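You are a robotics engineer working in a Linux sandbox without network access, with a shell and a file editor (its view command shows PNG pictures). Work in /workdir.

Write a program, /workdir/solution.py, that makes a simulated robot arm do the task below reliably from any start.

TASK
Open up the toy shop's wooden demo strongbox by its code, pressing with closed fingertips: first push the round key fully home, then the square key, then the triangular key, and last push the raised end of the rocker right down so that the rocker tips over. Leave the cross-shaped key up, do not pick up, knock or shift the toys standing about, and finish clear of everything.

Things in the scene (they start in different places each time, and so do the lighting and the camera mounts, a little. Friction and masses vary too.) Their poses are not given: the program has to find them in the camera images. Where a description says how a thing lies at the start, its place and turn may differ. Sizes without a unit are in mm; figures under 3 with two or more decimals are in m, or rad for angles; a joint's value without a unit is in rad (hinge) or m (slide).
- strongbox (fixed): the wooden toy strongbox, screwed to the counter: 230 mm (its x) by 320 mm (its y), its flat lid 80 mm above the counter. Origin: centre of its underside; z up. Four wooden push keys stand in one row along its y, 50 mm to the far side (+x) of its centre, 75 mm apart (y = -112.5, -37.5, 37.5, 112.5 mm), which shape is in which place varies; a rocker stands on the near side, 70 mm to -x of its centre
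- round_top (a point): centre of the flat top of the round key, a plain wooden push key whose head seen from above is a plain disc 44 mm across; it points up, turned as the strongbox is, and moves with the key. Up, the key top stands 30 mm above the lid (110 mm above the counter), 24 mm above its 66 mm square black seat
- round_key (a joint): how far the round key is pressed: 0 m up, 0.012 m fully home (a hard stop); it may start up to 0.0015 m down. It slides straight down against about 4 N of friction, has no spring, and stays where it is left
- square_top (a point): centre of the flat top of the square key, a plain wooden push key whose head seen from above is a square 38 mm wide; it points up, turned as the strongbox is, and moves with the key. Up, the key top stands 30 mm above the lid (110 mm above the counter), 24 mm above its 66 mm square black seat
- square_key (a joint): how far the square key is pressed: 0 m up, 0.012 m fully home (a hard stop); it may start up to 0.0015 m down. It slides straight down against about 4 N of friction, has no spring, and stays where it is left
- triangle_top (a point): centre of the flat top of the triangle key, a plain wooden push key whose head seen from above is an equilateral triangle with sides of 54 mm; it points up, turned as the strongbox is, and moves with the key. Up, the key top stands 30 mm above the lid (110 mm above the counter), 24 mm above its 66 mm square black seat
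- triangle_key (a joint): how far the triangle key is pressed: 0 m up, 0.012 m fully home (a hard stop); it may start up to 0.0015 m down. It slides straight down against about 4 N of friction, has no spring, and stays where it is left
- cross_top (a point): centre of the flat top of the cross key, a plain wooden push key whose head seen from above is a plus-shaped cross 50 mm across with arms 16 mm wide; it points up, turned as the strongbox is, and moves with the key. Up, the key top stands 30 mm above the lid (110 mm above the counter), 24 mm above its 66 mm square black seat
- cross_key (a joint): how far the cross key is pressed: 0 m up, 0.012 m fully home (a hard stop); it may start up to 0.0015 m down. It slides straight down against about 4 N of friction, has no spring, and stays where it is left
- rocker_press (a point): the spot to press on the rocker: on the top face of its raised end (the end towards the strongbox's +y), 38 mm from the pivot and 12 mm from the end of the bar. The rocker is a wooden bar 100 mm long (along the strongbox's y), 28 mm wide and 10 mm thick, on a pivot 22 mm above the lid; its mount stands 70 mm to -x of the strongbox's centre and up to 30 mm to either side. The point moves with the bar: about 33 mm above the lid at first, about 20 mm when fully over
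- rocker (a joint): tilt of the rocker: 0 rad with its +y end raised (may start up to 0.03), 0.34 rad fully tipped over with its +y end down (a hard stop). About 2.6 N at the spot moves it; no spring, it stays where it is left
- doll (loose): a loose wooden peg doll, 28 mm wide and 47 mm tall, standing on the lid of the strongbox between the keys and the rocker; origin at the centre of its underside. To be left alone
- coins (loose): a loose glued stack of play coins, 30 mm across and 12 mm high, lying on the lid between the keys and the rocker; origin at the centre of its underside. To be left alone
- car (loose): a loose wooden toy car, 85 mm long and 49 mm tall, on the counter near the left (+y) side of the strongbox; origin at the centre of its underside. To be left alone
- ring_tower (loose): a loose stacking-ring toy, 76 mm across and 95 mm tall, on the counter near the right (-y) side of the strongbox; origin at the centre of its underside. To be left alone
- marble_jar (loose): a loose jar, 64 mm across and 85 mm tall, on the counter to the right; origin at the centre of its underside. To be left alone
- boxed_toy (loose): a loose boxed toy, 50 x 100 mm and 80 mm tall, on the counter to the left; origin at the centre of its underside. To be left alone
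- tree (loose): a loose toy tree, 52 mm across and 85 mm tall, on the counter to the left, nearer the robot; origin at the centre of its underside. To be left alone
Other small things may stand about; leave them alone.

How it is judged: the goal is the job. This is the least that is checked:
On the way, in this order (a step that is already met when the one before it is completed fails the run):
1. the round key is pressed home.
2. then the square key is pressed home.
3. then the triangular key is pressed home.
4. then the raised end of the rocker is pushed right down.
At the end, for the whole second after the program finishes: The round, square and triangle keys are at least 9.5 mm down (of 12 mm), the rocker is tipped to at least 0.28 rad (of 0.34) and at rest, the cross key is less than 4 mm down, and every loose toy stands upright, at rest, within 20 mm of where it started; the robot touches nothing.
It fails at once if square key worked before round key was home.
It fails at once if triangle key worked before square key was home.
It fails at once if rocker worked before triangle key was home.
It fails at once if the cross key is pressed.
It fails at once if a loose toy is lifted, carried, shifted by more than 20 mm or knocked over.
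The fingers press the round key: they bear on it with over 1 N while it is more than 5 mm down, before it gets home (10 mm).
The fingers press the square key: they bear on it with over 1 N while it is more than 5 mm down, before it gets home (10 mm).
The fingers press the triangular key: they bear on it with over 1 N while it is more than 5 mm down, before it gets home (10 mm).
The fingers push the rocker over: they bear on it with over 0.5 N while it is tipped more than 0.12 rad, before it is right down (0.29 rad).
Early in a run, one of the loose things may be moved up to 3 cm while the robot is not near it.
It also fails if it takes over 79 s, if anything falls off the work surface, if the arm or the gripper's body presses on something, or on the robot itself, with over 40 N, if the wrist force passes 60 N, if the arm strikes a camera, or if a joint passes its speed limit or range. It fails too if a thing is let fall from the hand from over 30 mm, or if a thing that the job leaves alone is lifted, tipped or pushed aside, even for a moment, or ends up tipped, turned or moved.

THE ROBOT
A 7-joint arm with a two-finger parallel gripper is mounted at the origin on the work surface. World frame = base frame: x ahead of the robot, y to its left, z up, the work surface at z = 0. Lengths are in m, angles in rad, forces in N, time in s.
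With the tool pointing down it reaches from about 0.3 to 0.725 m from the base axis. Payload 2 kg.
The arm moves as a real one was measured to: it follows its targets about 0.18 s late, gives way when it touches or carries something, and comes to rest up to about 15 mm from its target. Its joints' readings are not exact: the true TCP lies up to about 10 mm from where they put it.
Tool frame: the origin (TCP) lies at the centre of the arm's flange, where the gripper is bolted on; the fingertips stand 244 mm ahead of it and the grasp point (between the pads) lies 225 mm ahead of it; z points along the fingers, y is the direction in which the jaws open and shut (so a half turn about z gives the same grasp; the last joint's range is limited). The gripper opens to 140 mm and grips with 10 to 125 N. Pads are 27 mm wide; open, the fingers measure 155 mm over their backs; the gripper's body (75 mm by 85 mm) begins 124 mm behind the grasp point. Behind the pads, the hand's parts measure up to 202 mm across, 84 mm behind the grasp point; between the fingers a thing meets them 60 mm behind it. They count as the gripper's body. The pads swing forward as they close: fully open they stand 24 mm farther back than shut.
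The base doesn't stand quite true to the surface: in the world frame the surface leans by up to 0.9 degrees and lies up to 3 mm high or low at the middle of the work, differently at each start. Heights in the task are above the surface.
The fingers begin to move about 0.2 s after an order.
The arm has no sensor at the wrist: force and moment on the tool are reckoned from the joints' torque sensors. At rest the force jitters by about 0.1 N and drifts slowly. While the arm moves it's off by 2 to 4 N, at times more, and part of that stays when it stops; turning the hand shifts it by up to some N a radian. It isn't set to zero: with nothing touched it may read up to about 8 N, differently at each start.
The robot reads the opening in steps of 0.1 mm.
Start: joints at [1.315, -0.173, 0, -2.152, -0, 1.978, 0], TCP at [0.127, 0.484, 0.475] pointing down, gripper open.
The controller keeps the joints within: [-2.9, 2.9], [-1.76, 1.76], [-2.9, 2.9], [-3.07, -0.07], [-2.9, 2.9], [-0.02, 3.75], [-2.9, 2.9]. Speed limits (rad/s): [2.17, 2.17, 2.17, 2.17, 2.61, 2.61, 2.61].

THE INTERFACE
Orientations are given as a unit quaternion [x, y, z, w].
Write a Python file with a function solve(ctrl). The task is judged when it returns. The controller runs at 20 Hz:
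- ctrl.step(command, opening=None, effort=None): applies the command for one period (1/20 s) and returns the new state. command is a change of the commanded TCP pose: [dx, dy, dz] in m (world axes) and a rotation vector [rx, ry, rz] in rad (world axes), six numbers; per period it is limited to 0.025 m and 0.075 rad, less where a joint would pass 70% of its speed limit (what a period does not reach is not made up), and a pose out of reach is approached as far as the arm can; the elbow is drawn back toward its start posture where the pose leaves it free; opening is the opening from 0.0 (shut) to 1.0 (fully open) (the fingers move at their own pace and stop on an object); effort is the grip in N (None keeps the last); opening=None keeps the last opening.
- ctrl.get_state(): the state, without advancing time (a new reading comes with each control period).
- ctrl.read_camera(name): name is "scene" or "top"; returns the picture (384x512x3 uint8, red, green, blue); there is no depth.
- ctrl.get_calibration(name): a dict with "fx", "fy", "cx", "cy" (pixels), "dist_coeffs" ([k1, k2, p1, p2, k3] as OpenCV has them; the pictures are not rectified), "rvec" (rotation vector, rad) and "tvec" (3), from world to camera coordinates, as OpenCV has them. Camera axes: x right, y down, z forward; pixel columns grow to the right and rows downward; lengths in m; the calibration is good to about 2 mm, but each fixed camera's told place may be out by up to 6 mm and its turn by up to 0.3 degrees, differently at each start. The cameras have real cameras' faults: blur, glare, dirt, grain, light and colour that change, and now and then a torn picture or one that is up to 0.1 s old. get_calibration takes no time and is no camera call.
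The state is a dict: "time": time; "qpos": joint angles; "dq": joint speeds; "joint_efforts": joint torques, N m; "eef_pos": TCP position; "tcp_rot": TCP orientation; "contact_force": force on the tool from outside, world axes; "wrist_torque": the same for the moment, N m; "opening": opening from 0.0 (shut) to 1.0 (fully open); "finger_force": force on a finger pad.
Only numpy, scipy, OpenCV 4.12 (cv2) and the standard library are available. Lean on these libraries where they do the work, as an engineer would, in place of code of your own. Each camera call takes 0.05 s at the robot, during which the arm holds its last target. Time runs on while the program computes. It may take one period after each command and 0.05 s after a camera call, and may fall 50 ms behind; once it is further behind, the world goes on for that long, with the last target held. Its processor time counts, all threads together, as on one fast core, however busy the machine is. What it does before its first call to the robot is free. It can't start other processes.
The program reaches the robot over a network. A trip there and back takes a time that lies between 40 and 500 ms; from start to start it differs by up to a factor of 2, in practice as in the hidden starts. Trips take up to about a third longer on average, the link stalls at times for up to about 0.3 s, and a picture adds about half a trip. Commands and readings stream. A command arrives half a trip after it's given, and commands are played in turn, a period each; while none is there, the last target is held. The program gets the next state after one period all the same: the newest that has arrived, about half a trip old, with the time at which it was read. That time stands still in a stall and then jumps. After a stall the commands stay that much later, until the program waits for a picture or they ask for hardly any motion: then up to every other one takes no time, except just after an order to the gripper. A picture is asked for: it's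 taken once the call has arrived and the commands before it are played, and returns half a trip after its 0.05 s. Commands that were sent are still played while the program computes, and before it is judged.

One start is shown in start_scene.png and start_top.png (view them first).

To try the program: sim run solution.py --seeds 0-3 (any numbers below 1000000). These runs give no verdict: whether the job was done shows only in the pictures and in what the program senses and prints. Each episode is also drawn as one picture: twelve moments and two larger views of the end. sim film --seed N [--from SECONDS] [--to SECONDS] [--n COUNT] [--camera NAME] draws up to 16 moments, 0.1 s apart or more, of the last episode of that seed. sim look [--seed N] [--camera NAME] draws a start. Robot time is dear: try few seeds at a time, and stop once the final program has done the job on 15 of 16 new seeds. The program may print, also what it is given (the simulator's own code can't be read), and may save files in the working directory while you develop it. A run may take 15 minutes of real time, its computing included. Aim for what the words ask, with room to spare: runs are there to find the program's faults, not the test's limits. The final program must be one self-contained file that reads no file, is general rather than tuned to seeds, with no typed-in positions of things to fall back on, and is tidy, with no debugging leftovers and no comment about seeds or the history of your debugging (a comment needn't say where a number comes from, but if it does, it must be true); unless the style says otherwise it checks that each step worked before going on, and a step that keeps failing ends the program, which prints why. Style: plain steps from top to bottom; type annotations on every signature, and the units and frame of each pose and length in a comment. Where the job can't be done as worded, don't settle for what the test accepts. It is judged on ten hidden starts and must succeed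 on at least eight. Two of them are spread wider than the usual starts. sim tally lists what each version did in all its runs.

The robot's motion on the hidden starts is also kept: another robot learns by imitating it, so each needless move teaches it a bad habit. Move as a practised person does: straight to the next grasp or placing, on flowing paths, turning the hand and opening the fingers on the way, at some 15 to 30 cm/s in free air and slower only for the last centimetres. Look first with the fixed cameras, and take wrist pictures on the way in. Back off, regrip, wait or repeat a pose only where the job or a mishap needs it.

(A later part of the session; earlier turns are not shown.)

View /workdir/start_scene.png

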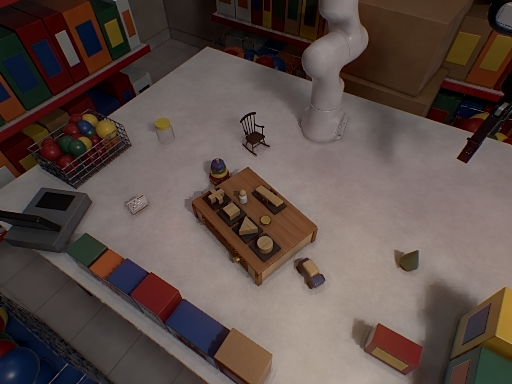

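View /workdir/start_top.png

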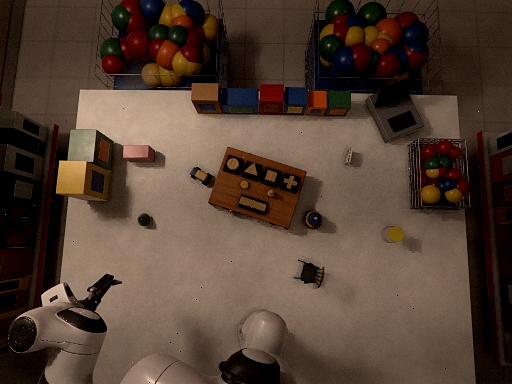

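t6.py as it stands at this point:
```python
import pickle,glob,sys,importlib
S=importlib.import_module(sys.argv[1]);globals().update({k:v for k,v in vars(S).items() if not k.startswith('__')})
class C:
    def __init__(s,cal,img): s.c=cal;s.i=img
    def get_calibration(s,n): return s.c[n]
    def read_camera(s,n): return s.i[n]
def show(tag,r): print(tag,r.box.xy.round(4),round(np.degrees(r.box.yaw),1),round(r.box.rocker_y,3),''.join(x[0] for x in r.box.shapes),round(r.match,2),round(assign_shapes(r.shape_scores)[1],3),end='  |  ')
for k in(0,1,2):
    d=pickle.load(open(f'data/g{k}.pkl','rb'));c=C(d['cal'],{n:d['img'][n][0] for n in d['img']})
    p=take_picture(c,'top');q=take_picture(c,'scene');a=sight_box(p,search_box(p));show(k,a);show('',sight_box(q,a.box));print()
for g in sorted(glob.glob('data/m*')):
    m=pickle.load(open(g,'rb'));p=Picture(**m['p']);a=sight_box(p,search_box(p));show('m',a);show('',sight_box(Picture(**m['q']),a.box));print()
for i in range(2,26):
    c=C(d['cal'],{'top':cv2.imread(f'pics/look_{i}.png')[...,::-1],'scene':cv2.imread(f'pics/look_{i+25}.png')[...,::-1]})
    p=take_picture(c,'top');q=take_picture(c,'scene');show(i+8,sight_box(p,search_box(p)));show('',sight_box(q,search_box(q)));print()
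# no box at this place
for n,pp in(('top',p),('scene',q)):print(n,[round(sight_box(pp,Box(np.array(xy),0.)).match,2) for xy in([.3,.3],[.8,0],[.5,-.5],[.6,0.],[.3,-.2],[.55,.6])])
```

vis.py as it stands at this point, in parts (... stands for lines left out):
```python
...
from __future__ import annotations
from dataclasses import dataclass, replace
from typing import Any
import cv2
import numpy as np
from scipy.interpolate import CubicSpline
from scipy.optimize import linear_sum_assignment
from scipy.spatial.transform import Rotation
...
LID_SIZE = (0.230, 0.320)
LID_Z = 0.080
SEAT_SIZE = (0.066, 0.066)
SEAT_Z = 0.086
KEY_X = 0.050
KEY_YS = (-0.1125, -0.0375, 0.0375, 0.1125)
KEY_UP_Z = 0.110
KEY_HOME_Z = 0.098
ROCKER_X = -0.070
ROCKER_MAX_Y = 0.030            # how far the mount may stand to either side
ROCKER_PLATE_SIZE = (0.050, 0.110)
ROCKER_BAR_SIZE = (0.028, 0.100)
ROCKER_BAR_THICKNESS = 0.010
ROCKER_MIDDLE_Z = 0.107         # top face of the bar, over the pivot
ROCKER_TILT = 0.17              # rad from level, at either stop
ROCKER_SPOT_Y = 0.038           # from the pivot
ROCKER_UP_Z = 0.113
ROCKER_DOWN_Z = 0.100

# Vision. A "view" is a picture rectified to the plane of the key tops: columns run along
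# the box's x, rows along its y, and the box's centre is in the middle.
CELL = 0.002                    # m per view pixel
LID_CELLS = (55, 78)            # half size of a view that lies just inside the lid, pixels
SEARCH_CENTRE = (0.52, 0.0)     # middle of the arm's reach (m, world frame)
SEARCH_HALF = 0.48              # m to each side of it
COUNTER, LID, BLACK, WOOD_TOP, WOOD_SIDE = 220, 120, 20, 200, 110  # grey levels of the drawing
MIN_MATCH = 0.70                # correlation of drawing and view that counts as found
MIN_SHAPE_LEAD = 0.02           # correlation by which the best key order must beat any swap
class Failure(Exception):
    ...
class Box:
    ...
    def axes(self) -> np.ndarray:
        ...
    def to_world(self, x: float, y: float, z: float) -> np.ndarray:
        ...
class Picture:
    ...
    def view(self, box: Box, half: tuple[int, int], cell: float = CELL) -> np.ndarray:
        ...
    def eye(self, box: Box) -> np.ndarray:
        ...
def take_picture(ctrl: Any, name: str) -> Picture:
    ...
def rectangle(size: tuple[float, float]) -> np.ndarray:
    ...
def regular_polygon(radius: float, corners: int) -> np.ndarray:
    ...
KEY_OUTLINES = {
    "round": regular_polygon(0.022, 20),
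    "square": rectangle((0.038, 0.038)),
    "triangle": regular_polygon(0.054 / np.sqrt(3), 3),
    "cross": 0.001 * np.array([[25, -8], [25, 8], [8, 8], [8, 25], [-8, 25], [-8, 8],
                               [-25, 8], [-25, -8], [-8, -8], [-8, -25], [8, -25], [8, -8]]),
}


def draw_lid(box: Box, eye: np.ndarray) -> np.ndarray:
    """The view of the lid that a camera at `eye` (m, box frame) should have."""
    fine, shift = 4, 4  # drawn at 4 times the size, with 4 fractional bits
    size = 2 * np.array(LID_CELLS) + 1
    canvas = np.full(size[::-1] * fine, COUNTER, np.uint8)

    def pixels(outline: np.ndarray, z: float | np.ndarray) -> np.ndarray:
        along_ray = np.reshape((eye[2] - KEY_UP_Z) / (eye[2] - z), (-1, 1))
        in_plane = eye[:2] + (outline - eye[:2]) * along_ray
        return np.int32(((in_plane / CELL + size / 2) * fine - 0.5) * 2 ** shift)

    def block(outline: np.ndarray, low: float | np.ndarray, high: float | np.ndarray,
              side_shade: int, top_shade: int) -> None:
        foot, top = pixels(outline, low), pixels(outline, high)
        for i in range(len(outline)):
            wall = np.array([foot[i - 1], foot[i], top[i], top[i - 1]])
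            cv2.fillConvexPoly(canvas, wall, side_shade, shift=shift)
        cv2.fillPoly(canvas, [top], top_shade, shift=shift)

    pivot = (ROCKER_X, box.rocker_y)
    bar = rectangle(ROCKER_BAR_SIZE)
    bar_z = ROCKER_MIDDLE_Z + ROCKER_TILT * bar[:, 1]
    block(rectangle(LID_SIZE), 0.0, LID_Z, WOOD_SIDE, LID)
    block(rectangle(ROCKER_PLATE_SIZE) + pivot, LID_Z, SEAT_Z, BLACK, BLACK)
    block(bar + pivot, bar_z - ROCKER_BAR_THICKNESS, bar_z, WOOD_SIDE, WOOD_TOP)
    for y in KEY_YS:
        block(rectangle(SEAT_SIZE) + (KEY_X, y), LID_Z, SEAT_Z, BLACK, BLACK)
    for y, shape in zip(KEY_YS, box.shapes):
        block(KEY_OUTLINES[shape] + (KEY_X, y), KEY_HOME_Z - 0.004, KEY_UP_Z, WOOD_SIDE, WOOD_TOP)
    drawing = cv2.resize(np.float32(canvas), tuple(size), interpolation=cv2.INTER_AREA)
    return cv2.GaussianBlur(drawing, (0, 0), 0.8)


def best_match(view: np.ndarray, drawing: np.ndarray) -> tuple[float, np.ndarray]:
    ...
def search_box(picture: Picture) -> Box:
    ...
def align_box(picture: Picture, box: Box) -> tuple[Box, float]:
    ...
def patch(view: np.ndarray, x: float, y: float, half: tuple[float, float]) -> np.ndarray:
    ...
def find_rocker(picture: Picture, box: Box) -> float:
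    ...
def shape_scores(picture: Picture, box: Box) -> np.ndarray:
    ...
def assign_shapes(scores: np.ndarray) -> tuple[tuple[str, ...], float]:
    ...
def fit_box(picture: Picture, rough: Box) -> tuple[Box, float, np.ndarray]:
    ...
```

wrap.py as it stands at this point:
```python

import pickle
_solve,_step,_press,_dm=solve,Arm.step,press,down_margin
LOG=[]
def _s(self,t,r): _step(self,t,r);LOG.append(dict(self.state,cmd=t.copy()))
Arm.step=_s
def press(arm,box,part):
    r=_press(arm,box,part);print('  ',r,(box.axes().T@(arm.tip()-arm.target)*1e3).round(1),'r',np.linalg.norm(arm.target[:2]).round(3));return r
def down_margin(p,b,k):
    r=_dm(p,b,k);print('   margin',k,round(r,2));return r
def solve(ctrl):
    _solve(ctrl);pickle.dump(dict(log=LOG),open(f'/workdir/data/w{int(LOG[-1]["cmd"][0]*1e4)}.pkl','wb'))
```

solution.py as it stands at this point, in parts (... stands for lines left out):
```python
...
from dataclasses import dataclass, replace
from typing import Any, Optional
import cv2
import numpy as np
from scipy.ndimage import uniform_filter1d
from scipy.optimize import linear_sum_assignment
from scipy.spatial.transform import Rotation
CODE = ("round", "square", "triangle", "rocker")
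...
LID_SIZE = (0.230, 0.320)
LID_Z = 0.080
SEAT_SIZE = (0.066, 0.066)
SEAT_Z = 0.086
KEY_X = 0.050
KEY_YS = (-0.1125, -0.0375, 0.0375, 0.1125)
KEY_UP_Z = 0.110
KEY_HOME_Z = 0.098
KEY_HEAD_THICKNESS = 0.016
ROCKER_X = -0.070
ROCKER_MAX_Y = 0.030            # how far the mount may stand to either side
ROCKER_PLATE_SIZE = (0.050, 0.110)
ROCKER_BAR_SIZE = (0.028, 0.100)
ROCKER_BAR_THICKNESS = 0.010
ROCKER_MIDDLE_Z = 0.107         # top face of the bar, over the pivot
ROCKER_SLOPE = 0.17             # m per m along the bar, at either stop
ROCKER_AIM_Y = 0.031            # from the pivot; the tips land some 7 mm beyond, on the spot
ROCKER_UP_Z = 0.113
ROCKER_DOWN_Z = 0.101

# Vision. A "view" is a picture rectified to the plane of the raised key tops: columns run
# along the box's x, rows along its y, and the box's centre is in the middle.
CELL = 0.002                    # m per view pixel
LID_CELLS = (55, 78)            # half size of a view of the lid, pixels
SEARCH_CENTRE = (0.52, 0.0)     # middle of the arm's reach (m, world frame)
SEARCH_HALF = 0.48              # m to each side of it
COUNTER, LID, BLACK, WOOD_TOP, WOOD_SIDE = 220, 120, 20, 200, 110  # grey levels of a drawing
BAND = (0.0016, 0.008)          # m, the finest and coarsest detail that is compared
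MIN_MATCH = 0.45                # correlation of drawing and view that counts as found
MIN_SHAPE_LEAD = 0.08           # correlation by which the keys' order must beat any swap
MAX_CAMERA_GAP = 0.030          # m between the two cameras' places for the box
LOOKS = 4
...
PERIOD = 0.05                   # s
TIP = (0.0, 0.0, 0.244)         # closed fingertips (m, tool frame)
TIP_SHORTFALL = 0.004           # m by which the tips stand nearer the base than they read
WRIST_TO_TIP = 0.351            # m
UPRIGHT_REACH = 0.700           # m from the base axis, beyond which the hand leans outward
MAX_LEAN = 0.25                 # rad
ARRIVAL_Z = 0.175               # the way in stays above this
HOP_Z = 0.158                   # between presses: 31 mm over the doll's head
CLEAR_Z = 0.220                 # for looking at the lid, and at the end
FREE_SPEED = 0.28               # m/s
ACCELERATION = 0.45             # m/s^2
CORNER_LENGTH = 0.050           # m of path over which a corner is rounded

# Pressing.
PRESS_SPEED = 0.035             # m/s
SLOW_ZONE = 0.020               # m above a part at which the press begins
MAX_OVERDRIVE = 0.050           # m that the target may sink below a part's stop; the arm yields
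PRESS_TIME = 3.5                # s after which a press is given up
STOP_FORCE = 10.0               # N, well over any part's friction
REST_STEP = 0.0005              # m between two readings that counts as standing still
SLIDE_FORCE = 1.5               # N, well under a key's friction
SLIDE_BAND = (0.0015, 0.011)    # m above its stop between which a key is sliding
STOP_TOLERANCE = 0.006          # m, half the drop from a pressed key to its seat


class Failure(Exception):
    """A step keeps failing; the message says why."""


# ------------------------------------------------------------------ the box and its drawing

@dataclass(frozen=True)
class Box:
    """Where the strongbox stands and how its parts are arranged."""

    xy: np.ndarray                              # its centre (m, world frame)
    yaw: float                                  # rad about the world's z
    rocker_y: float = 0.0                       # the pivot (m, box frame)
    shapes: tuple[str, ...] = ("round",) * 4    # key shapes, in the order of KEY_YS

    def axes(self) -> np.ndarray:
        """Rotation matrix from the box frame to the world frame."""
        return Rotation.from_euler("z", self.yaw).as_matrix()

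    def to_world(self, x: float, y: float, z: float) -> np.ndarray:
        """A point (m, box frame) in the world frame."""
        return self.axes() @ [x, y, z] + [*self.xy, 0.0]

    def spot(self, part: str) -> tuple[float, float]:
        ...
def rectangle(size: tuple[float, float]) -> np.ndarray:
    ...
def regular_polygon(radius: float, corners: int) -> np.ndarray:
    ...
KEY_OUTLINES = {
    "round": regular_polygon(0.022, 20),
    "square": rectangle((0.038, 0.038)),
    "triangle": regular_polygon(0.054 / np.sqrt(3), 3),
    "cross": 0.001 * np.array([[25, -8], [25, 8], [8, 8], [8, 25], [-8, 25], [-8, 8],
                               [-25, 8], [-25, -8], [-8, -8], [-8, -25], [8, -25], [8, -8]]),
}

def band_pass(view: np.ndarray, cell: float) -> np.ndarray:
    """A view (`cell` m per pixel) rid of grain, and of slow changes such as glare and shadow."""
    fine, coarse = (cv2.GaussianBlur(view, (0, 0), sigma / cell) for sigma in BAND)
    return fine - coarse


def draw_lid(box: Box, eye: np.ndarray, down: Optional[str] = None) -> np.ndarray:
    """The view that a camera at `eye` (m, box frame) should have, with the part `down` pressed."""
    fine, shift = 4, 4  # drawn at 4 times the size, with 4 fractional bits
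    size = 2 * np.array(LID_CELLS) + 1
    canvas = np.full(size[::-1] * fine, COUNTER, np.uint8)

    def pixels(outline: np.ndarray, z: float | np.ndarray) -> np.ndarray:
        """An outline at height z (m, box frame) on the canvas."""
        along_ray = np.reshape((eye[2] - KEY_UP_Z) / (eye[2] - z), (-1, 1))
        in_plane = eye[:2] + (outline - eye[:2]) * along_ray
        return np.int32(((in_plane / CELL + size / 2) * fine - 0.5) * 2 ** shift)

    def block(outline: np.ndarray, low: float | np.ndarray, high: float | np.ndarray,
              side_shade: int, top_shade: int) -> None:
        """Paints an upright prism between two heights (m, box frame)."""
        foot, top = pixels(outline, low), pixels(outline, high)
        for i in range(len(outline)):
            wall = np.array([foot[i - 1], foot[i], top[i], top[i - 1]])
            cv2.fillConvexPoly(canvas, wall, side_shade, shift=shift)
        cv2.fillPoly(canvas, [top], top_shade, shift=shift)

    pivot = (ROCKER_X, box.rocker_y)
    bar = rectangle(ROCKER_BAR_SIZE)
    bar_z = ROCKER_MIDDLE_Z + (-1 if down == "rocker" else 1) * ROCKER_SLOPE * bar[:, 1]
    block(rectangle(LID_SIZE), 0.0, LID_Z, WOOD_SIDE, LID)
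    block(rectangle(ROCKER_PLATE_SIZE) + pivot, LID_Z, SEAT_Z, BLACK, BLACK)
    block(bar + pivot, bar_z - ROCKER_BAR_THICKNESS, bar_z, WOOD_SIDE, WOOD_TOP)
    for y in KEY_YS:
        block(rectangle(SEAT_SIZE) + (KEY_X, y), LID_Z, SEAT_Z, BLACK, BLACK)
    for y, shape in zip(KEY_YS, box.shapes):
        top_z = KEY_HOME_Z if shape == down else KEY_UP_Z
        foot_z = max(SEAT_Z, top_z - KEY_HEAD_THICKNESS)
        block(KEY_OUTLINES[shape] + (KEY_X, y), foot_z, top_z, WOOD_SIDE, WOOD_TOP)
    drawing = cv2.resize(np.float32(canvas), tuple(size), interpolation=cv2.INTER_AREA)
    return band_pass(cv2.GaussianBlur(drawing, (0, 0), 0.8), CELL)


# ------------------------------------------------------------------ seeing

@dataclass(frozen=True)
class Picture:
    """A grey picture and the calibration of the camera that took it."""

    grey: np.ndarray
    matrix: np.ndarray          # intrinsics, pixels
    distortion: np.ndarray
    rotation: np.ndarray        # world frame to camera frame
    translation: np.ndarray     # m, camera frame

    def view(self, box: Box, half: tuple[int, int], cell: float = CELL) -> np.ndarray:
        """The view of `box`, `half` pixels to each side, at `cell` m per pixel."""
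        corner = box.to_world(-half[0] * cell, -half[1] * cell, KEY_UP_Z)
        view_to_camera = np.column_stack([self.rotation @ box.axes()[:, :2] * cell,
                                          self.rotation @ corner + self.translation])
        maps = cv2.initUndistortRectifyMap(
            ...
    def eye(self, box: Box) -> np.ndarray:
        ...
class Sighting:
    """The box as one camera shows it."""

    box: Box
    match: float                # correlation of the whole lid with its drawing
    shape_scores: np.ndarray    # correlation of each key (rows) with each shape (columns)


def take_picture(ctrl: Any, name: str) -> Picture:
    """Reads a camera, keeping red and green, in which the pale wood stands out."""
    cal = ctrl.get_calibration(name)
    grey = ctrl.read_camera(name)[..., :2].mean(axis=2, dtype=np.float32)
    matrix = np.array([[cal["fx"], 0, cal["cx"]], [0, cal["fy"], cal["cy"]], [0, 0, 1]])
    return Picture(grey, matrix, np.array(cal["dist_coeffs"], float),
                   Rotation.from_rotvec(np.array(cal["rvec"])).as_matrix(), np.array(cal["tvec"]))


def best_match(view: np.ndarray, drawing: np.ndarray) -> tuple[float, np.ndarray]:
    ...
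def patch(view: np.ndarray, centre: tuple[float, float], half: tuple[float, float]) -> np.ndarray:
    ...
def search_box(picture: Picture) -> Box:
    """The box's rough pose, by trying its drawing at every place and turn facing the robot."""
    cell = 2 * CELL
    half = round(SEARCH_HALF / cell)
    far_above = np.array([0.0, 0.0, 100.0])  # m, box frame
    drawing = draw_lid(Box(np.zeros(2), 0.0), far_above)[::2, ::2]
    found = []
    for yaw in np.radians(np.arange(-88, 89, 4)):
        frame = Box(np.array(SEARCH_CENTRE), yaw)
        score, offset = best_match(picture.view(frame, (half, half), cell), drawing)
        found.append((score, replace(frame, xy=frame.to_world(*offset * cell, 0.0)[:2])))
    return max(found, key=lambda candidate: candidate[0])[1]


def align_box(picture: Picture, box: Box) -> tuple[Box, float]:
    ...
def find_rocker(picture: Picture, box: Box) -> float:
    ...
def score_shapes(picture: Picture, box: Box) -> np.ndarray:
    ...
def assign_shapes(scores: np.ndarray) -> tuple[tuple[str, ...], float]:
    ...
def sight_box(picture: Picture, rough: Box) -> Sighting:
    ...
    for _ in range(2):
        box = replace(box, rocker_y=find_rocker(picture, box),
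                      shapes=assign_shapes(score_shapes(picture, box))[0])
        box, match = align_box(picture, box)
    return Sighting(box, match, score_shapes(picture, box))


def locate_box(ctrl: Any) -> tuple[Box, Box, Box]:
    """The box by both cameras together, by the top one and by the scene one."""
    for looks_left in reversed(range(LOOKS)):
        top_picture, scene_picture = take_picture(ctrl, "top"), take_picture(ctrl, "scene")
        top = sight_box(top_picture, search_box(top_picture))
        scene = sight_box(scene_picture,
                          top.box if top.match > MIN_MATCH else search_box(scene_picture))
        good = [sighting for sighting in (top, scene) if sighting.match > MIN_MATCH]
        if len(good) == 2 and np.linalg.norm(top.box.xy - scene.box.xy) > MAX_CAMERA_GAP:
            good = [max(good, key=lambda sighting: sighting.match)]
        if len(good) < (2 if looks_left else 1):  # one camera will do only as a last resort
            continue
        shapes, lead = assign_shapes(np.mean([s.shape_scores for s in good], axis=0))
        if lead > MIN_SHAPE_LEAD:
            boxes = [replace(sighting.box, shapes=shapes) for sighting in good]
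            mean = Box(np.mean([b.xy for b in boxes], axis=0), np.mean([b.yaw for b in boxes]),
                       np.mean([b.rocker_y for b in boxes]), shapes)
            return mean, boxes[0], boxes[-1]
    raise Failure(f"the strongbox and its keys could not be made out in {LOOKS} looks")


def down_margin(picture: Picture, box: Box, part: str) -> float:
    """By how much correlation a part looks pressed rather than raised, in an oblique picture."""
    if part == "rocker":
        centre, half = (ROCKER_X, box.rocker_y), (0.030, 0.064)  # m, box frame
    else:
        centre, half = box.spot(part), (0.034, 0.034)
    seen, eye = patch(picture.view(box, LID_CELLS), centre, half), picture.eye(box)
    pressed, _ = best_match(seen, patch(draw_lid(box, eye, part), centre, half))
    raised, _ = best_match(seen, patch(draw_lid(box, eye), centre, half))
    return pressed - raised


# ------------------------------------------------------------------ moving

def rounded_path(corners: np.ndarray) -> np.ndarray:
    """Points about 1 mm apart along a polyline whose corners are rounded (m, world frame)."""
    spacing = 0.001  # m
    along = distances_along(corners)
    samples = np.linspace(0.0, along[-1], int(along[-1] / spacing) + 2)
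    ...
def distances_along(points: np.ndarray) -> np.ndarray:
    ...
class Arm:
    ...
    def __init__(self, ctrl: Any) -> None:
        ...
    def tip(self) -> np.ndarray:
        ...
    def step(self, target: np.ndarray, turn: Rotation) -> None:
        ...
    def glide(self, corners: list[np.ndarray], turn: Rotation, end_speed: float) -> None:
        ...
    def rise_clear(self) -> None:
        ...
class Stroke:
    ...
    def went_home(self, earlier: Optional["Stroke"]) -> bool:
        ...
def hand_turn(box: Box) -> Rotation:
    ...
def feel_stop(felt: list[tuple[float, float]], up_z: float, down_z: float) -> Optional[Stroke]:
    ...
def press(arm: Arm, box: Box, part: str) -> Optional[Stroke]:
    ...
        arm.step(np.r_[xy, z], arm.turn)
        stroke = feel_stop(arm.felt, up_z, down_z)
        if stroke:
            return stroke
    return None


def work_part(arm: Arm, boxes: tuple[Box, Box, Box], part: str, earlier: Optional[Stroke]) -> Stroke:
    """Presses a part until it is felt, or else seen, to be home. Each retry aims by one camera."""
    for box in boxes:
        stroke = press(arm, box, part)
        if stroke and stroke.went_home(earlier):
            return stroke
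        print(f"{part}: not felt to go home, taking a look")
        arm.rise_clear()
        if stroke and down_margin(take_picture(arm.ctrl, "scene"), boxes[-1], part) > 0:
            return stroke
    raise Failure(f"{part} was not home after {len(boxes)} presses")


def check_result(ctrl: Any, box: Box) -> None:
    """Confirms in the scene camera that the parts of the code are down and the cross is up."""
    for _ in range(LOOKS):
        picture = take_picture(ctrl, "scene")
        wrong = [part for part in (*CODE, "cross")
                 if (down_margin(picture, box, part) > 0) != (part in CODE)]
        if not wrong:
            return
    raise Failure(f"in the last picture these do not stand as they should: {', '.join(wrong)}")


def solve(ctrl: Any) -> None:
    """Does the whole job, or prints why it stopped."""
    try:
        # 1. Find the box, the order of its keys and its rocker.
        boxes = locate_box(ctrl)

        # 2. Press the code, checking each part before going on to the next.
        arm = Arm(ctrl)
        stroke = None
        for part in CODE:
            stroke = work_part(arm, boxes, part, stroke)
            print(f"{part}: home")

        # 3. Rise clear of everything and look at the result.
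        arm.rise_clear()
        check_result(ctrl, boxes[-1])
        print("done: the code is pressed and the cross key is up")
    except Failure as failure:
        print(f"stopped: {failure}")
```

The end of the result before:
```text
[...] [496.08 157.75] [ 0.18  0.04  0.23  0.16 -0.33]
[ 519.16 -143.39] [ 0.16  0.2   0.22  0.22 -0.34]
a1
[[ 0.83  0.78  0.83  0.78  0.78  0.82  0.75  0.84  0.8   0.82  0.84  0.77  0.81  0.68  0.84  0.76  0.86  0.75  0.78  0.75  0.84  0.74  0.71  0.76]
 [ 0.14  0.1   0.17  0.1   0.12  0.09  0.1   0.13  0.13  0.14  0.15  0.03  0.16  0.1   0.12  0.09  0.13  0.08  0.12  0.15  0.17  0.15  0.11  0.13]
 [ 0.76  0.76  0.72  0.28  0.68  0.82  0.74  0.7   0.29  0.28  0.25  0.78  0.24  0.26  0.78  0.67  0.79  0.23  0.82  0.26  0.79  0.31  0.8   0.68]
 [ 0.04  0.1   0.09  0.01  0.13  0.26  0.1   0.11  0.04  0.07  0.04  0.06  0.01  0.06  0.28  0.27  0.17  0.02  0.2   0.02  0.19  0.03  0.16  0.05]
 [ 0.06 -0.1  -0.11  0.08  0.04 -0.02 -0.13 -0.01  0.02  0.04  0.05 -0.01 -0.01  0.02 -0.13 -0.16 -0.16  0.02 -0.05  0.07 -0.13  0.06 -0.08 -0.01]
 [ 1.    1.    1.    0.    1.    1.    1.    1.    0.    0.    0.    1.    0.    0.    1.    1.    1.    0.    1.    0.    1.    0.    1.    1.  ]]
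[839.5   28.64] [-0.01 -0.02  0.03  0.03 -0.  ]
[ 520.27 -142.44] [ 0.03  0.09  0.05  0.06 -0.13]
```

```bash
cd /workdir; python3 - <<'E'
s=open('a5.py').read()
def rep(a,b):
    global s
    assert a in s,a
    s=s.replace(a,b)
def between(a,b,new):
    global s
    i=s.index(a);j=s.index(b,i);s=s[:i]+new+s[j:]
rep('def draw_lid(box: Box, eye: np.ndarray, down: Optional[str] = None)','def draw_lid(box: Box, eye: np.ndarray)')
rep('should have, with the part `down` pressed."""','should have of the untouched lid."""')
rep('(-1 if down == "rocker" else 1) * ','')
between('        top_z = KEY_HOME_Z if','    drawing = cv2.resize','''        block(KEY_OUTLINES[shape] + (KEY_X, y), KEY_UP_Z - KEY_HEAD_THICKNESS, KEY_UP_Z,
              WOOD_SIDE, WOOD_TOP)
''')
between('    far_above =','    found = []','')
rep('''        score, offset = best_match(picture.view(frame, (half''','''        drawing = draw_lid(frame, picture.eye(frame))[::2, ::2]
        score, offset = best_match(picture.view(frame, (half''')
rep('''def take_picture(''','''@dataclass(frozen=True)
class Survey:
    """What the first look found."""

    both: Box                   # by the two cameras together
    top: Box                    # by one camera each; by the other if that one could not see it
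    scene: Box
    scene_picture: Picture      # with every part still up


def take_picture(''')
rep('def locate_box(ctrl: Any) -> tuple[Box, Box, Box]:\n    """The box by both cameras together, by the top one and by the scene one."""','def survey_box(ctrl: Any) -> Survey:\n    """Finds the box with both cameras, looking again if a picture is poor."""')
rep('return mean, boxes[0], boxes[-1]','return Survey(mean, boxes[0], boxes[-1], scene_picture)')
between('def down_margin','# ------------------------------------------------------------------ moving','''def down_margin(survey: Survey, picture: Picture, part: str) -> float:
    """Positive if the scene camera shows a part's top sunk from where it was at first."""
    box = survey.scene
    if part == "rocker":
        centre = np.array([ROCKER_X, box.rocker_y + ROCKER_SPOT_Y])  # m, box frame
        outline = rectangle((ROCKER_BAR_SIZE[0], ROCKER_BAR_SIZE[1] - 2 * ROCKER_SPOT_Y))
    else:
        centre, outline = np.array(box.spot(part)), KEY_OUTLINES[part]
    eye = picture.eye(box)
    parallax = (eye[:2] - centre) * (KEY_UP_Z - KEY_HOME_Z) / (eye[2] - KEY_HOME_Z)  # m

    half = (0.032, 0.032)  # m
    before = patch(survey.scene_picture.view(box, LID_CELLS), centre, half)
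    rim = np.zeros(before.shape, np.uint8)
    cv2.polylines(rim, [np.int32(np.round((outline + half) / CELL))], True, 1, thickness=3)
    view = picture.view(box, LID_CELLS)
    sunk, unmoved = (np.corrcoef(before[rim > 0], patch(view, place, half)[rim > 0])[0, 1]
                     for place in (centre + parallax, centre))
    return sunk - unmoved


''')
rep("ROCKER_AIM_Y = 0.031            # from the pivot; the tips land some 7 mm beyond, on the spot","ROCKER_SPOT_Y = 0.038           # from the pivot\nROCKER_AIM_Y = 0.032            # short of the spot, as the tips tend to land beyond their aim")
rep('boxes: tuple[Box, Box, Box], part','survey: Survey, part')
rep('    for box in boxes:\n        stroke','    for box in (survey.both, survey.top, survey.scene):\n        stroke')
rep('down_margin(take_picture(arm.ctrl, "scene"), boxes[-1], part)','down_margin(survey, take_picture(arm.ctrl, "scene"), part)')
rep('after {len(boxes)} presses','after three presses')
rep('check_result(ctrl: Any, box: Box)','check_result(ctrl: Any, survey: Survey)')
rep('down_margin(picture, box, part)','down_margin(survey, picture, part)')
rep('boxes = locate_box(ctrl)','survey = survey_box(ctrl)');rep('work_part(arm, boxes,','work_part(arm, survey,');rep('check_result(ctrl, boxes[-1])','check_result(ctrl, survey)')
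open('solution.py','w').write(s)
E
cat > t4.py <<'E'
import pickle,glob
from solution import *
np.set_printoptions(precision=2,suppress=True,linewidth=200)
for f in sorted(glob.glob('data/m*')):
    d=pickle.load(open(f,'rb'));b=Box(**d['b']);sv=Survey(b,b,b,Picture(**d['q']))
    print(f,*[np.array([down_margin(sv,Picture(**p),k) for k in (*CODE,'cross')]) for p in (d['pics'][0],d['pics'][-1])])
E
python3 t4.py; python3 t6.py solution
cat > wrap.py <<'E'

import pickle
_solve,_step,_press,_dm,_sv=solve,Arm.step,press,down_margin,survey_box
LOG=[];PICS=[]
def _s(self,t,r): _step(self,t,r);LOG.append(dict(self.state,cmd=t.copy()))
Arm.step=_s
def press(arm,box,part):
    r=_press(arm,box,part);print('  ',r,(box.axes().T@(arm.tip()-arm.target)*1e3).round(1),'r',np.linalg.norm(arm.target[:2]).round(3));return r
def down_margin(s,p,k):
    r=_dm(s,p,k);print('   margin',k,round(r,2));return r
def survey_box(c):
    s=_sv(c);print(s.top,s.scene,len(PICS));return s
class W:
    def __init__(s,c): s.c=c
    def __getattr__(s,n): return getattr(s.c,n)
    def read_camera(s,n): PICS.append((n,s.c.read_camera(n)));return PICS[-1][1]
def solve(ctrl):
    _solve(W(ctrl));pickle.dump(dict(log=LOG,pics=PICS,cal={n:ctrl.get_calibration(n) for n in('top','scene')}),open(f'/workdir/data/w{int(LOG[-1]["cmd"][0]*1e4)}.pkl','wb'))
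E
cat solution.py wrap.py > dev.py;  for s in 18 20; do sim run dev.py --seeds $s; done
```

```text
data/m4961.pkl [ 0.43 -0.91 -0.52  0.   -0.96] [ 0.5   0.65  0.48  0.57 -0.93]
data/m5018.pkl [ 0.21 -0.31 -0.86 -0.88 -0.56] [ 0.45  0.33  0.73  0.35 -0.56]
data/m5371.pkl [ 0.54 -0.82 -0.56 -1.11 -0.72] [ 0.54  0.52  0.45  0.82 -0.86]
data/m5545.pkl [ 0.27 -0.55 -0.5   0.1  -0.6 ] [ 0.49  0.41  0.7   0.23 -0.59]
data/m5611.pkl [ 0.51 -0.51 -0.74 -0.7  -0.93] [ 0.74  0.67  0.62  0.57 -0.92]
data/m5738.pkl [ 0.31 -0.98 -1.02 -0.97 -0.93] [ 0.56  0.62  0.79  0.64 -0.89]
0 [ 0.5308 -0.1399] -21.3 0.008 ctrs 0.92 0.194  |   [ 0.5188 -0.1437] -21.0 0.008 ctrs 0.8 0.18  |  
1 [0.486 0.164] 10.3 0.028 rtsc 0.89 0.194  |   [0.496  0.1572] 10.2 0.028 rtsc 0.7 0.263  |  
2 [0.5452 0.1004] 3.2 -0.028 scrt 0.9 0.181  |   [0.5466 0.1021] 3.0 -0.028 scrt 0.68 0.252  |  
m [0.4953 0.0345] 4.1 -0.026 tscr 0.85 0.261  |   [0.4967 0.0321] 4.8 -0.026 tscr 0.61 0.308  |  
m [0.5041 0.1655] 8.6 -0.026 rcst 0.76 0.252  |   [0.4998 0.1683] 8.9 -0.026 rcst 0.64 0.29  |  
m [ 0.5394 -0.0109] -11.0 0.016 crst 0.82 0.263  |   [ 0.5343 -0.0025] -10.7 0.014 crst 0.64 0.332  |  
m [ 0.553  -0.0318] 27.5 -0.01 scrt 0.78 0.25  |   [ 0.5552 -0.0256] 27.6 -0.01 scrt 0.67 0.249  |  
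m [0.5584 0.0545] 10.9 0.0 crts 0.79 0.295  |   [0.5628 0.0557] 11.4 0.0 crts 0.51 0.272  |  
m [ 0.5734 -0.101 ] -15.5 -0.022 srtc 0.84 0.237  |   [ 0.5742 -0.1012] -15.7 -0.026 srtc 0.62 0.177  |  
10 [ 0.58   -0.0201] -25.7 0.026 scrt 0.9 0.217  |   [ 0.5511 -0.0587] -26.8 0.028 scrt 0.8 0.142  |  
11 [ 0.5991 -0.1081] -10.3 0.0 tsrc 0.87 0.216  |   [ 0.6233 -0.1238] -13.8 -0.002 tsrc 0.76 0.209  |  
12 [0.5887 0.0185] -24.9 0.022 stcr 0.9 0.222  |   [0.6042 0.0086] -28.9 0.02 stcr 0.8 0.165  |  
13 [0.4747 0.0407] -2.6 0.002 crts 0.89 0.219  |   [0.5002 0.027 ] -2.5 0.0 crts 0.72 0.332  |  
14 [ 0.485  -0.1125] 19.7 -0.004 tcrs 0.86 0.218  |   [ 0.4606 -0.1373] 17.3 -0.008 tcrs 0.68 0.263  |  
15 [0.5422 0.1838] -7.9 0.028 rcts 0.9 0.179  |   [0.5487 0.1803] -8.7 0.026 rcts 0.81 0.359  |  
16 [0.4849 0.024 ] -18.0 -0.02 stcr 0.89 0.205  |   [0.5067 0.0333] -20.2 -0.024 stcr 0.75 0.24  |  
17 [ 0.4915 -0.1429] -15.1 -0.002 strc 0.89 0.212  |   [ 0.5194 -0.1469] -13.4 -0.004 strc 0.72 0.292  |  
18 [0.5452 0.1004] 3.2 -0.028 scrt 0.9 0.183  |   [0.5467 0.1021] 3.0 -0.028 scrt 0.69 0.255  |  
19 [0.444  0.2196] 4.1 -0.002 rcts 0.94 0.217  |   [0.4774 0.1938] 3.6 -0.002 rcts 0.82 0.252  |  
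20 [ 0.5262 -0.0809] -31.1 -0.022 ctrs 0.89 0.21  |   [ 0.5193 -0.1153] -30.9 -0.032 ctrs 0.49 0.118  |  
21 [0.5576 0.0025] -31.9 -0.03 ctrs 0.88 0.178  |   [ 0.578  -0.0444] -32.0 -0.034 ctrs 0.88 0.15  |  
22 [ 0.5303 -0.0698] -9.2 0.0 rcts 0.87 0.218  |   [ 0.5431 -0.0482] -12.9 -0.002 rcts 0.78 0.292  |  
23 [0.4869 0.1536] -11.1 0.02 csrt 0.89 0.22  |   [0.5197 0.1559] -12.9 0.02 csrt 0.78 0.453  |  
24 [ 0.4785 -0.0753] 6.9 -0.008 srct 0.93 0.2  |   [ 0.49   -0.0652] 5.2 -0.008 srct 0.81 0.498  |  
25 [0.5771 0.0247] 5.7 0.002 rcst 0.86 0.188  |   [0.5846 0.01  ] -0.0 0.002 rcst 0.74 0.417  |  
26 [ 0.5798 -0.1146] -18.5 0.024 tcsr 0.9 0.176  |   [ 0.5984 -0.098 ] -17.7 0.024 tcsr 0.82 0.241  |  
27 [ 0.5738 -0.0106] 6.8 -0.01 csrt 0.86 0.191  |   [0.5857 0.0018] 5.1 -0.01 csrt 0.76 0.416  |  
28 [0.5989 0.0505] -1.0 0.006 trcs 0.88 0.212  |   [0.6526 0.0382] -1.9 0.006 trcs 0.86 0.373  |  
29 [0.5349 0.1083] 10.5 0.016 rcts 0.87 0.222  |   [0.5674 0.131 ] 6.3 0.012 rcts 0.73 0.271  |  
30 [ 0.5206 -0.0271] 9.0 0.028 crst 0.89 0.216  |   [ 0.5664 -0.0445] 5.9 0.026 crst 0.79 0.357  |  
31 [ 0.5697 -0.0832] 18.9 0.004 rstc 0.82 0.23  |   [ 0.6163 -0.11  ] 21.3 0.004 rstc 0.61 0.383  |  
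32 [0.5951 0.1398] -17.2 -0.002 rcst 0.87 0.213  |   [0.575  0.1163] -18.7 -0.004 rcst 0.85 0.354  |  
33 [ 0.5939 -0.0655] -19.1 -0.012 rcst 0.86 0.195  |   [ 0.5834 -0.0521] -20.2 -0.012 rcst 0.75 0.109  |  
top [0.08, 0.23, 0.1, 0.63, 0.13, 0.22]
scene [0.2, 0.0, 0.15, 0.11, 0.08, 0.0]
seed 18: ran (20.08 s, 0.41 s of it while the program computed)
  peaks (forces smoothed over 0.04 s; joint_speed as a share of its limit): {'wrist_N': 29.09, 'joint_speed': 0.37}
  printed:
    Box(xy=array([0.54523788, 0.10036848]), yaw=np.float64(0.05541940615750186), rocker_y=np.float64(-0.028), shapes=('square', 'cross', 'round', 'triangle')) Box(xy=array([0.54664857, 0.10212538]), yaw=np.float64(0.05150047743756127), rocker_y=np.float64(-0.028), shapes=('square', 'cross', 'round', 'triangle')) 2
       Stroke(height_error=np.float64(0.007519416900992004), slid=np.True_) [-1.1 -2.9 42. ] r 0.614
    round: home
       Stroke(height_error=np.float64(0.007219791946739829), slid=np.True_) [ 1.5  2.3 41.7] r 0.606
    square: home
       Stroke(height_error=np.float64(0.007873408193403264), slid=np.True_) [-4.4  2.1 42.4] r 0.632
    triangle: home
       Stroke(height_error=np.float64(0.0047867973965034505), slid=np.True_) [ 1.3  3.5 41. ] r 0.491
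    rocker: home
       margin round 0.43
       margin square 0.35
       margin triangle 0.27
       margin rocker 0.4
       margin cross -0.81
    done: the code is pressed and the cross key is up
seed 18 drawn, picture: /workdir/pics/film_17_18.png
1 run
seed 20: ran (18.82 s, 0.27 s of it while the program computed)
  peaks (forces smoothed over 0.04 s; joint_speed as a share of its limit): {'wrist_N': 25.57, 'joint_speed': 0.29}
  printed:
    Box(xy=array([ 0.53306702, -0.11520871]), yaw=np.float64(-0.5610831273560627), rocker_y=np.float64(-0.022), shapes=('cross', 'triangle', 'round', 'square')) Box(xy=array([ 0.53209692, -0.11375175]), yaw=np.float64(-0.5575337906383658), rocker_y=np.float64(-0.028), shapes=('cross', 'triangle', 'round', 'square')) 2
       Stroke(height_error=np.float64(0.006757045415634794), slid=np.True_) [-1.3 -2.4 36. ] r 0.609
    round: home
       Stroke(height_error=np.float64(0.00673899692615143), slid=np.True_) [-5.7  1.3 41.2] r 0.64
    square: home
       Stroke(height_error=np.float64(0.006915218516738236), slid=np.True_) [-0.1  3.9 36.2] r 0.585
    triangle: home
       Stroke(height_error=np.float64(0.005971178431568747), slid=np.True_) [-0.6  5.6 37. ] r 0.486
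    rocker: home
       margin round 0.39
       margin square 0.11
       margin triangle 0.97
       margin rocker 0.08
       margin cross -0.67
    done: the code is pressed and the cross key is up
seed 20 drawn, picture: /workdir/pics/film_18_20.png
1 run
```

```bash
cd /workdir; sed -i 's/^STOP_FORCE = 10.0 /STOP_FORCE = 9.0  /' solution.py; cat solution.py wrap.py > dev.py; cat >> dev.py <<'E'
_p2=press;SEEN=set()
def press(arm,box,part):
    if part not in SEEN and part in('round','rocker'):
        box=replace(box,xy=box.to_world(*((.047,0) if part=='round' else (-.012,.034)),0)[:2])
    SEEN.add(part);return _p2(arm,box,part)
E
sim run dev.py --seeds 3; sed -n 1,72p solution.py; awk 'length>100' solution.py; sed -n '/^def take_picture/,/^def best_match/p;/^def survey_box/,/^def down_margin/p' solution.py
```

```text
seed 3: ran (28.62 s, 0.38 s of it while the program computed)
  peaks (forces smoothed over 0.04 s; joint_speed as a share of its limit): {'wrist_N': 23.27, 'joint_speed': 0.28}
  printed:
    Box(xy=array([ 0.55282059, -0.0318317 ]), yaw=np.float64(0.4793712531120937), rocker_y=np.float64(-0.01), shapes=('square', 'cross', 'round', 'triangle')) Box(xy=array([ 0.55544262, -0.02553326]), yaw=np.float64(0.4806081283921222), rocker_y=np.float64(-0.01), shapes=('square', 'cross', 'round', 'triangle')) 2
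       Stroke(height_error=np.float64(-0.014023114661200625), slid=np.False_) [ 2.3  2.2 25.7] r 0.629
    round: not felt to go home, taking a look
       margin round -0.35
       Stroke(height_error=np.float64(0.0027184993463632845), slid=np.True_) [ 3.1  3.3 32. ] r 0.584
    round: home
       Stroke(height_error=np.float64(0.0037818051350622384), slid=np.True_) [-3.5  2.3 33. ] r 0.663
    square: home
       Stroke(height_error=np.float64(0.002393729359401159), slid=np.True_) [ 2.3  2.9 29.9] r 0.559
    triangle: home
       Stroke(height_error=np.float64(-0.020675707281960054), slid=np.False_) [ 2.5  1.9 29.3] r 0.46
    rocker: not felt to go home, taking a look
       margin rocker -0.78
       Stroke(height_error=np.float64(0.0010919080693547467), slid=np.True_) [ 3.1  3.6 32.1] r 0.487
    rocker: home
       margin round 0.34
       margin square 0.27
       margin triangle 0.54
       margin rocker 0.09
       margin cross -0.66
    done: the code is pressed and the cross key is up
seed 3 drawn, picture: /workdir/pics/film_19_3.png
1 run
"""Opens the toy strongbox: presses the round, square and triangular keys, then tips the rocker.

Frames: "world" is the robot's base frame; "box" has its origin at the centre of the
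strongbox's underside, z up. Lengths are in m, angles in rad, forces in N, times in s.
"""
from dataclasses import dataclass, replace
from typing import Any, Optional

import cv2
import numpy as np
from scipy.ndimage import uniform_filter1d
from scipy.optimize import linear_sum_assignment
from scipy.spatial.transform import Rotation

CODE = ("round", "square", "triangle", "rocker")

# The strongbox (m, box frame).
LID_SIZE = (0.230, 0.320)
LID_Z = 0.080
SEAT_SIZE = (0.066, 0.066)
SEAT_Z = 0.086
KEY_X = 0.050
KEY_YS = (-0.1125, -0.0375, 0.0375, 0.1125)
KEY_UP_Z = 0.110
KEY_HOME_Z = 0.098
KEY_HEAD_THICKNESS = 0.016
ROCKER_X = -0.070
ROCKER_MAX_Y = 0.030            # how far the mount may stand to either side
ROCKER_PLATE_SIZE = (0.050, 0.110)
ROCKER_BAR_SIZE = (0.028, 0.100)
ROCKER_BAR_THICKNESS = 0.010
ROCKER_MIDDLE_Z = 0.107         # top face of the bar, over the pivot
ROCKER_SLOPE = 0.17             # m per m along the bar, at either stop
ROCKER_SPOT_Y = 0.038           # from the pivot
ROCKER_AIM_Y = 0.032            # short of the spot, as the tips tend to land beyond their aim
ROCKER_UP_Z = 0.113
ROCKER_DOWN_Z = 0.101

# Vision. A "view" is a picture rectified to the plane of the raised key tops: columns run
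# along the box's x, rows along its y, and the box's centre is in the middle.
CELL = 0.002                    # m per view pixel
LID_CELLS = (55, 78)            # half size of a view of the lid, pixels
SEARCH_CENTRE = (0.52, 0.0)     # middle of the arm's reach (m, world frame)
SEARCH_HALF = 0.48              # m to each side of it
COUNTER, LID, BLACK, WOOD_TOP, WOOD_SIDE = 85, 111, 15, 148, 90  # grey levels of a drawing
MIDDLE = np.s_[96:288, 128:384]  # of a picture, mostly counter
GLARE_SHARE = 0.5              # of the blue that is taken from the red
BAND = (0.0016, 0.008)          # m, the finest and coarsest detail that is compared
MIN_MATCH = 0.45                # correlation of drawing and view that counts as found
MIN_SHAPE_LEAD = 0.08           # correlation by which the keys' order must beat any swap
MAX_CAMERA_GAP = 0.030          # m between the two cameras' places for the box
LOOKS = 4

# Motion. Heights are those of the fingertips (m, world frame).
PERIOD = 0.05                   # s
TIP = (0.0, 0.0, 0.244)         # closed fingertips (m, tool frame)
TIP_SHORTFALL = 0.004           # m by which the tips stand nearer the base than they read
WRIST_TO_TIP = 0.351            # m
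UPRIGHT_REACH = 0.700           # m from the base axis, beyond which the hand leans outward
MAX_LEAN = 0.25                 # rad
ARRIVAL_Z = 0.175               # the way in stays above this
HOP_Z = 0.158                   # between presses: 31 mm over the doll's head
CLEAR_Z = 0.220                 # for looking at the lid, and at the end
FREE_SPEED = 0.28               # m/s
ACCELERATION = 0.45             # m/s^2
CORNER_LENGTH = 0.050           # m of path over which a corner is rounded

# Pressing.
PRESS_SPEED = 0.035             # m/s
SLOW_ZONE = 0.020               # m above a part at which the press begins
MAX_OVERDRIVE = 0.050           # m that the target may sink below a part's stop; the arm yields
PRESS_TIME = 3.5                # s after which a press is given up
def take_picture(ctrl: Any, name: str) -> Picture:
    """Reads a camera. Taking blue from red keeps the wood bright and damps white glare."""
    cal = ctrl.get_calibration(name)
    red, _, blue = cv2.split(np.float32(ctrl.read_camera(name)))
    balance = float(np.median((red[MIDDLE] + 1) / (blue[MIDDLE] + 1)))  # the counter is grey
    grey = red - GLARE_SHARE * balance * blue
    matrix = np.array([[cal["fx"], 0, cal["cx"]], [0, cal["fy"], cal["cy"]], [0, 0, 1]])
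    return Picture(grey, matrix, np.array(cal["dist_coeffs"], float),
                   Rotation.from_rotvec(np.array(cal["rvec"])).as_matrix(), np.array(cal["tvec"]))


def best_match(view: np.ndarray, drawing: np.ndarray) -> tuple[float, np.ndarray]:
def survey_box(ctrl: Any) -> Survey:
    """Finds the box with both cameras, looking again if a picture is poor."""
    for looks_left in reversed(range(LOOKS)):
        top_picture, scene_picture = take_picture(ctrl, "top"), take_picture(ctrl, "scene")
        top = sight_box(top_picture, search_box(top_picture))
        scene = sight_box(scene_picture,
                          top.box if top.match > MIN_MATCH else search_box(scene_picture))
        good = [sighting for sighting in (top, scene) if sighting.match > MIN_MATCH]
        if len(good) == 2 and np.linalg.norm(top.box.xy - scene.box.xy) > MAX_CAMERA_GAP:
            good = [max(good, key=lambda sighting: sighting.match)]
        if len(good) < (2 if looks_left else 1):  # one camera will do only as a last resort
            continue
        shapes, lead = assign_shapes(np.mean([s.shape_scores for s in good], axis=0))
        if lead > MIN_SHAPE_LEAD:
            boxes = [replace(sighting.box, shapes=shapes) for sighting in good]
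            mean = Box(np.mean([b.xy for b in boxes], axis=0), np.mean([b.yaw for b in boxes]),
                       np.mean([b.rocker_y for b in boxes]), shapes)
            return Survey(mean, boxes[0], boxes[-1], scene_picture)
    raise Failure(f"the strongbox and its keys could not be made out in {LOOKS} looks")


def down_margin(survey: Survey, picture: Picture, part: str) -> float:
```

```bash
cd /workdir; python3 - <<'E'
s=open('solution.py').read()
def between(a,b,new):
    global s
    i=s.index(a);j=s.index(b,i);s=s[:i]+new+s[j:]
between('''    box = survey.scene
''','# ------------------------------------------------------------------ moving','''    box = survey.scene
    if part == "rocker":  # judged by the edge of its raised end
        half_width, half_length = np.array(ROCKER_BAR_SIZE) / 2
        centre = np.array([ROCKER_X, box.rocker_y + half_length])  # m, box frame
        outline = np.array([[-half_width, 0.0], [half_width, 0.0]])
        heights = ROCKER_MIDDLE_Z + ROCKER_SLOPE * half_length * np.array([1, -1])
    else:
        centre, outline = np.array(box.spot(part)), KEY_OUTLINES[part]
        heights = np.array([KEY_UP_Z, KEY_HOME_Z])
    raised, sunk = in_view_plane(centre, heights, picture.eye(box))

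    half = (0.032, 0.032)  # m
    before = patch(survey.scene_picture.view(box, LID_CELLS), raised, half)
    rim = np.zeros(before.shape, np.uint8)
    cv2.polylines(rim, [np.int32(np.round((outline + half) / CELL))], True, 1, thickness=3)
    view = picture.view(box, LID_CELLS)
    as_sunk, as_raised = (np.corrcoef(before[rim > 0], patch(view, place, half)[rim > 0])[0, 1]
                          for place in (sunk, raised))
    return as_sunk - as_raised


''')
between("        along_ray = np.reshape","    def block(",'''        place = in_view_plane(outline, z, eye) / CELL + size / 2
        return np.int32((place * fine - 0.5) * 2 ** shift)

''')
s=s.replace("def draw_lid(",'''def in_view_plane(xy: np.ndarray, z: float | np.ndarray, eye: np.ndarray) -> np.ndarray:
    """Where points at height z appear in the view of a camera at `eye` (all m, box frame)."""
    along_ray = np.reshape((eye[2] - KEY_UP_Z) / (eye[2] - z), (-1, 1))
    return eye[:2] + (xy - eye[:2]) * along_ray


def draw_lid(''')
s=s.replace("ROCKER_SPOT_Y = 0.038           # from the pivot\nROCKER_AIM_Y = 0.032            # short of the spot, as the tips tend to land beyond their aim","ROCKER_AIM_Y = 0.032            # from the pivot; the tips tend to land 6 mm on, at the spot")
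s=s.replace("GLARE_SHARE = 0.5              #","GLARE_SHARE = 0.5               #").replace("# the way in stays above this","# at which the way in turns downward")
open('s3.py','w').write(s)
E
cat > t8.py <<'E'
import pickle,glob,numpy as np,solution,s3
np.set_printoptions(precision=2,suppress=True,linewidth=200)
class C:
    def __init__(s,cal,p): s.c=cal;s.p=list(p)
    def get_calibration(s,n): return s.c[n]
    def read_camera(s,n): return s.p.pop(0)[1]
for S in(solution,s3):
    o=[]
    for f in sorted(glob.glob('data/m*')):
        d=pickle.load(open(f,'rb'));b=S.Box(**d['b']);sv=S.Survey(b,b,b,S.Picture(**d['q']));o.append(S.down_margin(sv,S.Picture(**d['pics'][-1]),'rocker'))
    for f in sorted(glob.glob('data/w*')):
        d=pickle.load(open(f,'rb'))
        if 'pics' not in d: continue
        c=C(d['cal'],d['pics']);sv=S.survey_box(c)
        while c.p: o.append(S.down_margin(sv,S.take_picture(c,'scene'),'rocker'))
    print(np.array(o))
E
python3 t8.py
```

```text
[ 0.57  0.35  0.82  0.23  0.57  0.64  0.4   0.08  0.13 -0.78  0.09]
[ 0.34  0.12  0.61  0.08  0.32  0.8   0.24  0.16  0.17 -0.49 -0.03]
```

```bash
cd /workdir; python3 - <<'E'
s=open('s3.py').read()
i=s.index('def down_margin');j=s.index('# ------------------------------------------------------------------ moving')
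s=s[:i]+'''def moved_margin(survey: Survey, picture: Picture, centre: tuple[float, float],
                 outline: np.ndarray, heights: tuple[float, float]) -> float:
    """Positive if a face's rim went from the first height to the second (all m, box frame)."""
    box, half = survey.scene, (0.032, 0.032)
    old, new = in_view_plane(np.array(centre), np.array(heights), picture.eye(box))
    before = patch(survey.scene_picture.view(box, LID_CELLS), old, half)
    rim = np.zeros(before.shape, np.uint8)
    cv2.polylines(rim, [np.int32(np.round((outline + half) / CELL))], True, 1, thickness=3)
    view = picture.view(box, LID_CELLS)
    moved, unmoved = (np.corrcoef(before[rim > 0], patch(view, place, half)[rim > 0])[0, 1]
                      for place in (new, old))
    return moved - unmoved


def down_margin(survey: Survey, picture: Picture, part: str) -> float:
    """Positive if the scene camera shows a key sunk, or the rocker tipped, since the survey."""
    box = survey.scene
    if part != "rocker":
        return moved_margin(survey, picture, box.spot(part), KEY_OUTLINES[part],
                            (KEY_UP_Z, KEY_HOME_Z))
    end = rectangle((ROCKER_BAR_SIZE[0], ROCKER_BAR_SIZE[1] - 2 * ROCKER_SPOT_Y))
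    return np.mean([moved_margin(survey, picture, (ROCKER_X, box.rocker_y + y), end,
                                 (ROCKER_MIDDLE_Z + ROCKER_SLOPE * y,
                                  ROCKER_MIDDLE_Z - ROCKER_SLOPE * y))
                    for y in (ROCKER_SPOT_Y, -ROCKER_SPOT_Y)])


'''+s[j:]
s=s.replace("ROCKER_AIM_Y = 0.032            # from the pivot; the tips tend to land 6 mm on, at the spot","ROCKER_SPOT_Y = 0.038           # from the pivot\nROCKER_AIM_Y = 0.032            # short of the spot, as the tips tend to land beyond their aim")
open('s3.py','w').write(s)
E
python3 t8.py; sed 's/from solution/from s3/' t4.py | python3 -
```

```text
[ 0.57  0.35  0.82  0.23  0.57  0.64  0.4   0.08  0.13 -0.78  0.09]
[ 0.25  0.52  0.67  0.45  0.5   0.48  0.32 -0.04 -0.1  -0.75  0.49]
data/m4961.pkl [ 0.43 -0.91 -0.52 -0.57 -0.96] [ 0.5   0.65  0.48  0.25 -0.93]
data/m5018.pkl [ 0.21 -0.31 -0.86 -0.89 -0.56] [ 0.45  0.33  0.73  0.52 -0.56]
data/m5371.pkl [ 0.54 -0.82 -0.56 -1.01 -0.72] [ 0.54  0.52  0.45  0.67 -0.86]
data/m5545.pkl [ 0.27 -0.55 -0.5   0.09 -0.6 ] [ 0.49  0.41  0.7   0.45 -0.59]
data/m5611.pkl [ 0.51 -0.51 -0.74 -0.28 -0.93] [ 0.74  0.67  0.62  0.5  -0.92]
data/m5738.pkl [ 0.31 -0.98 -1.02 -1.1  -0.93] [ 0.56  0.62  0.79  0.48 -0.89]
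```

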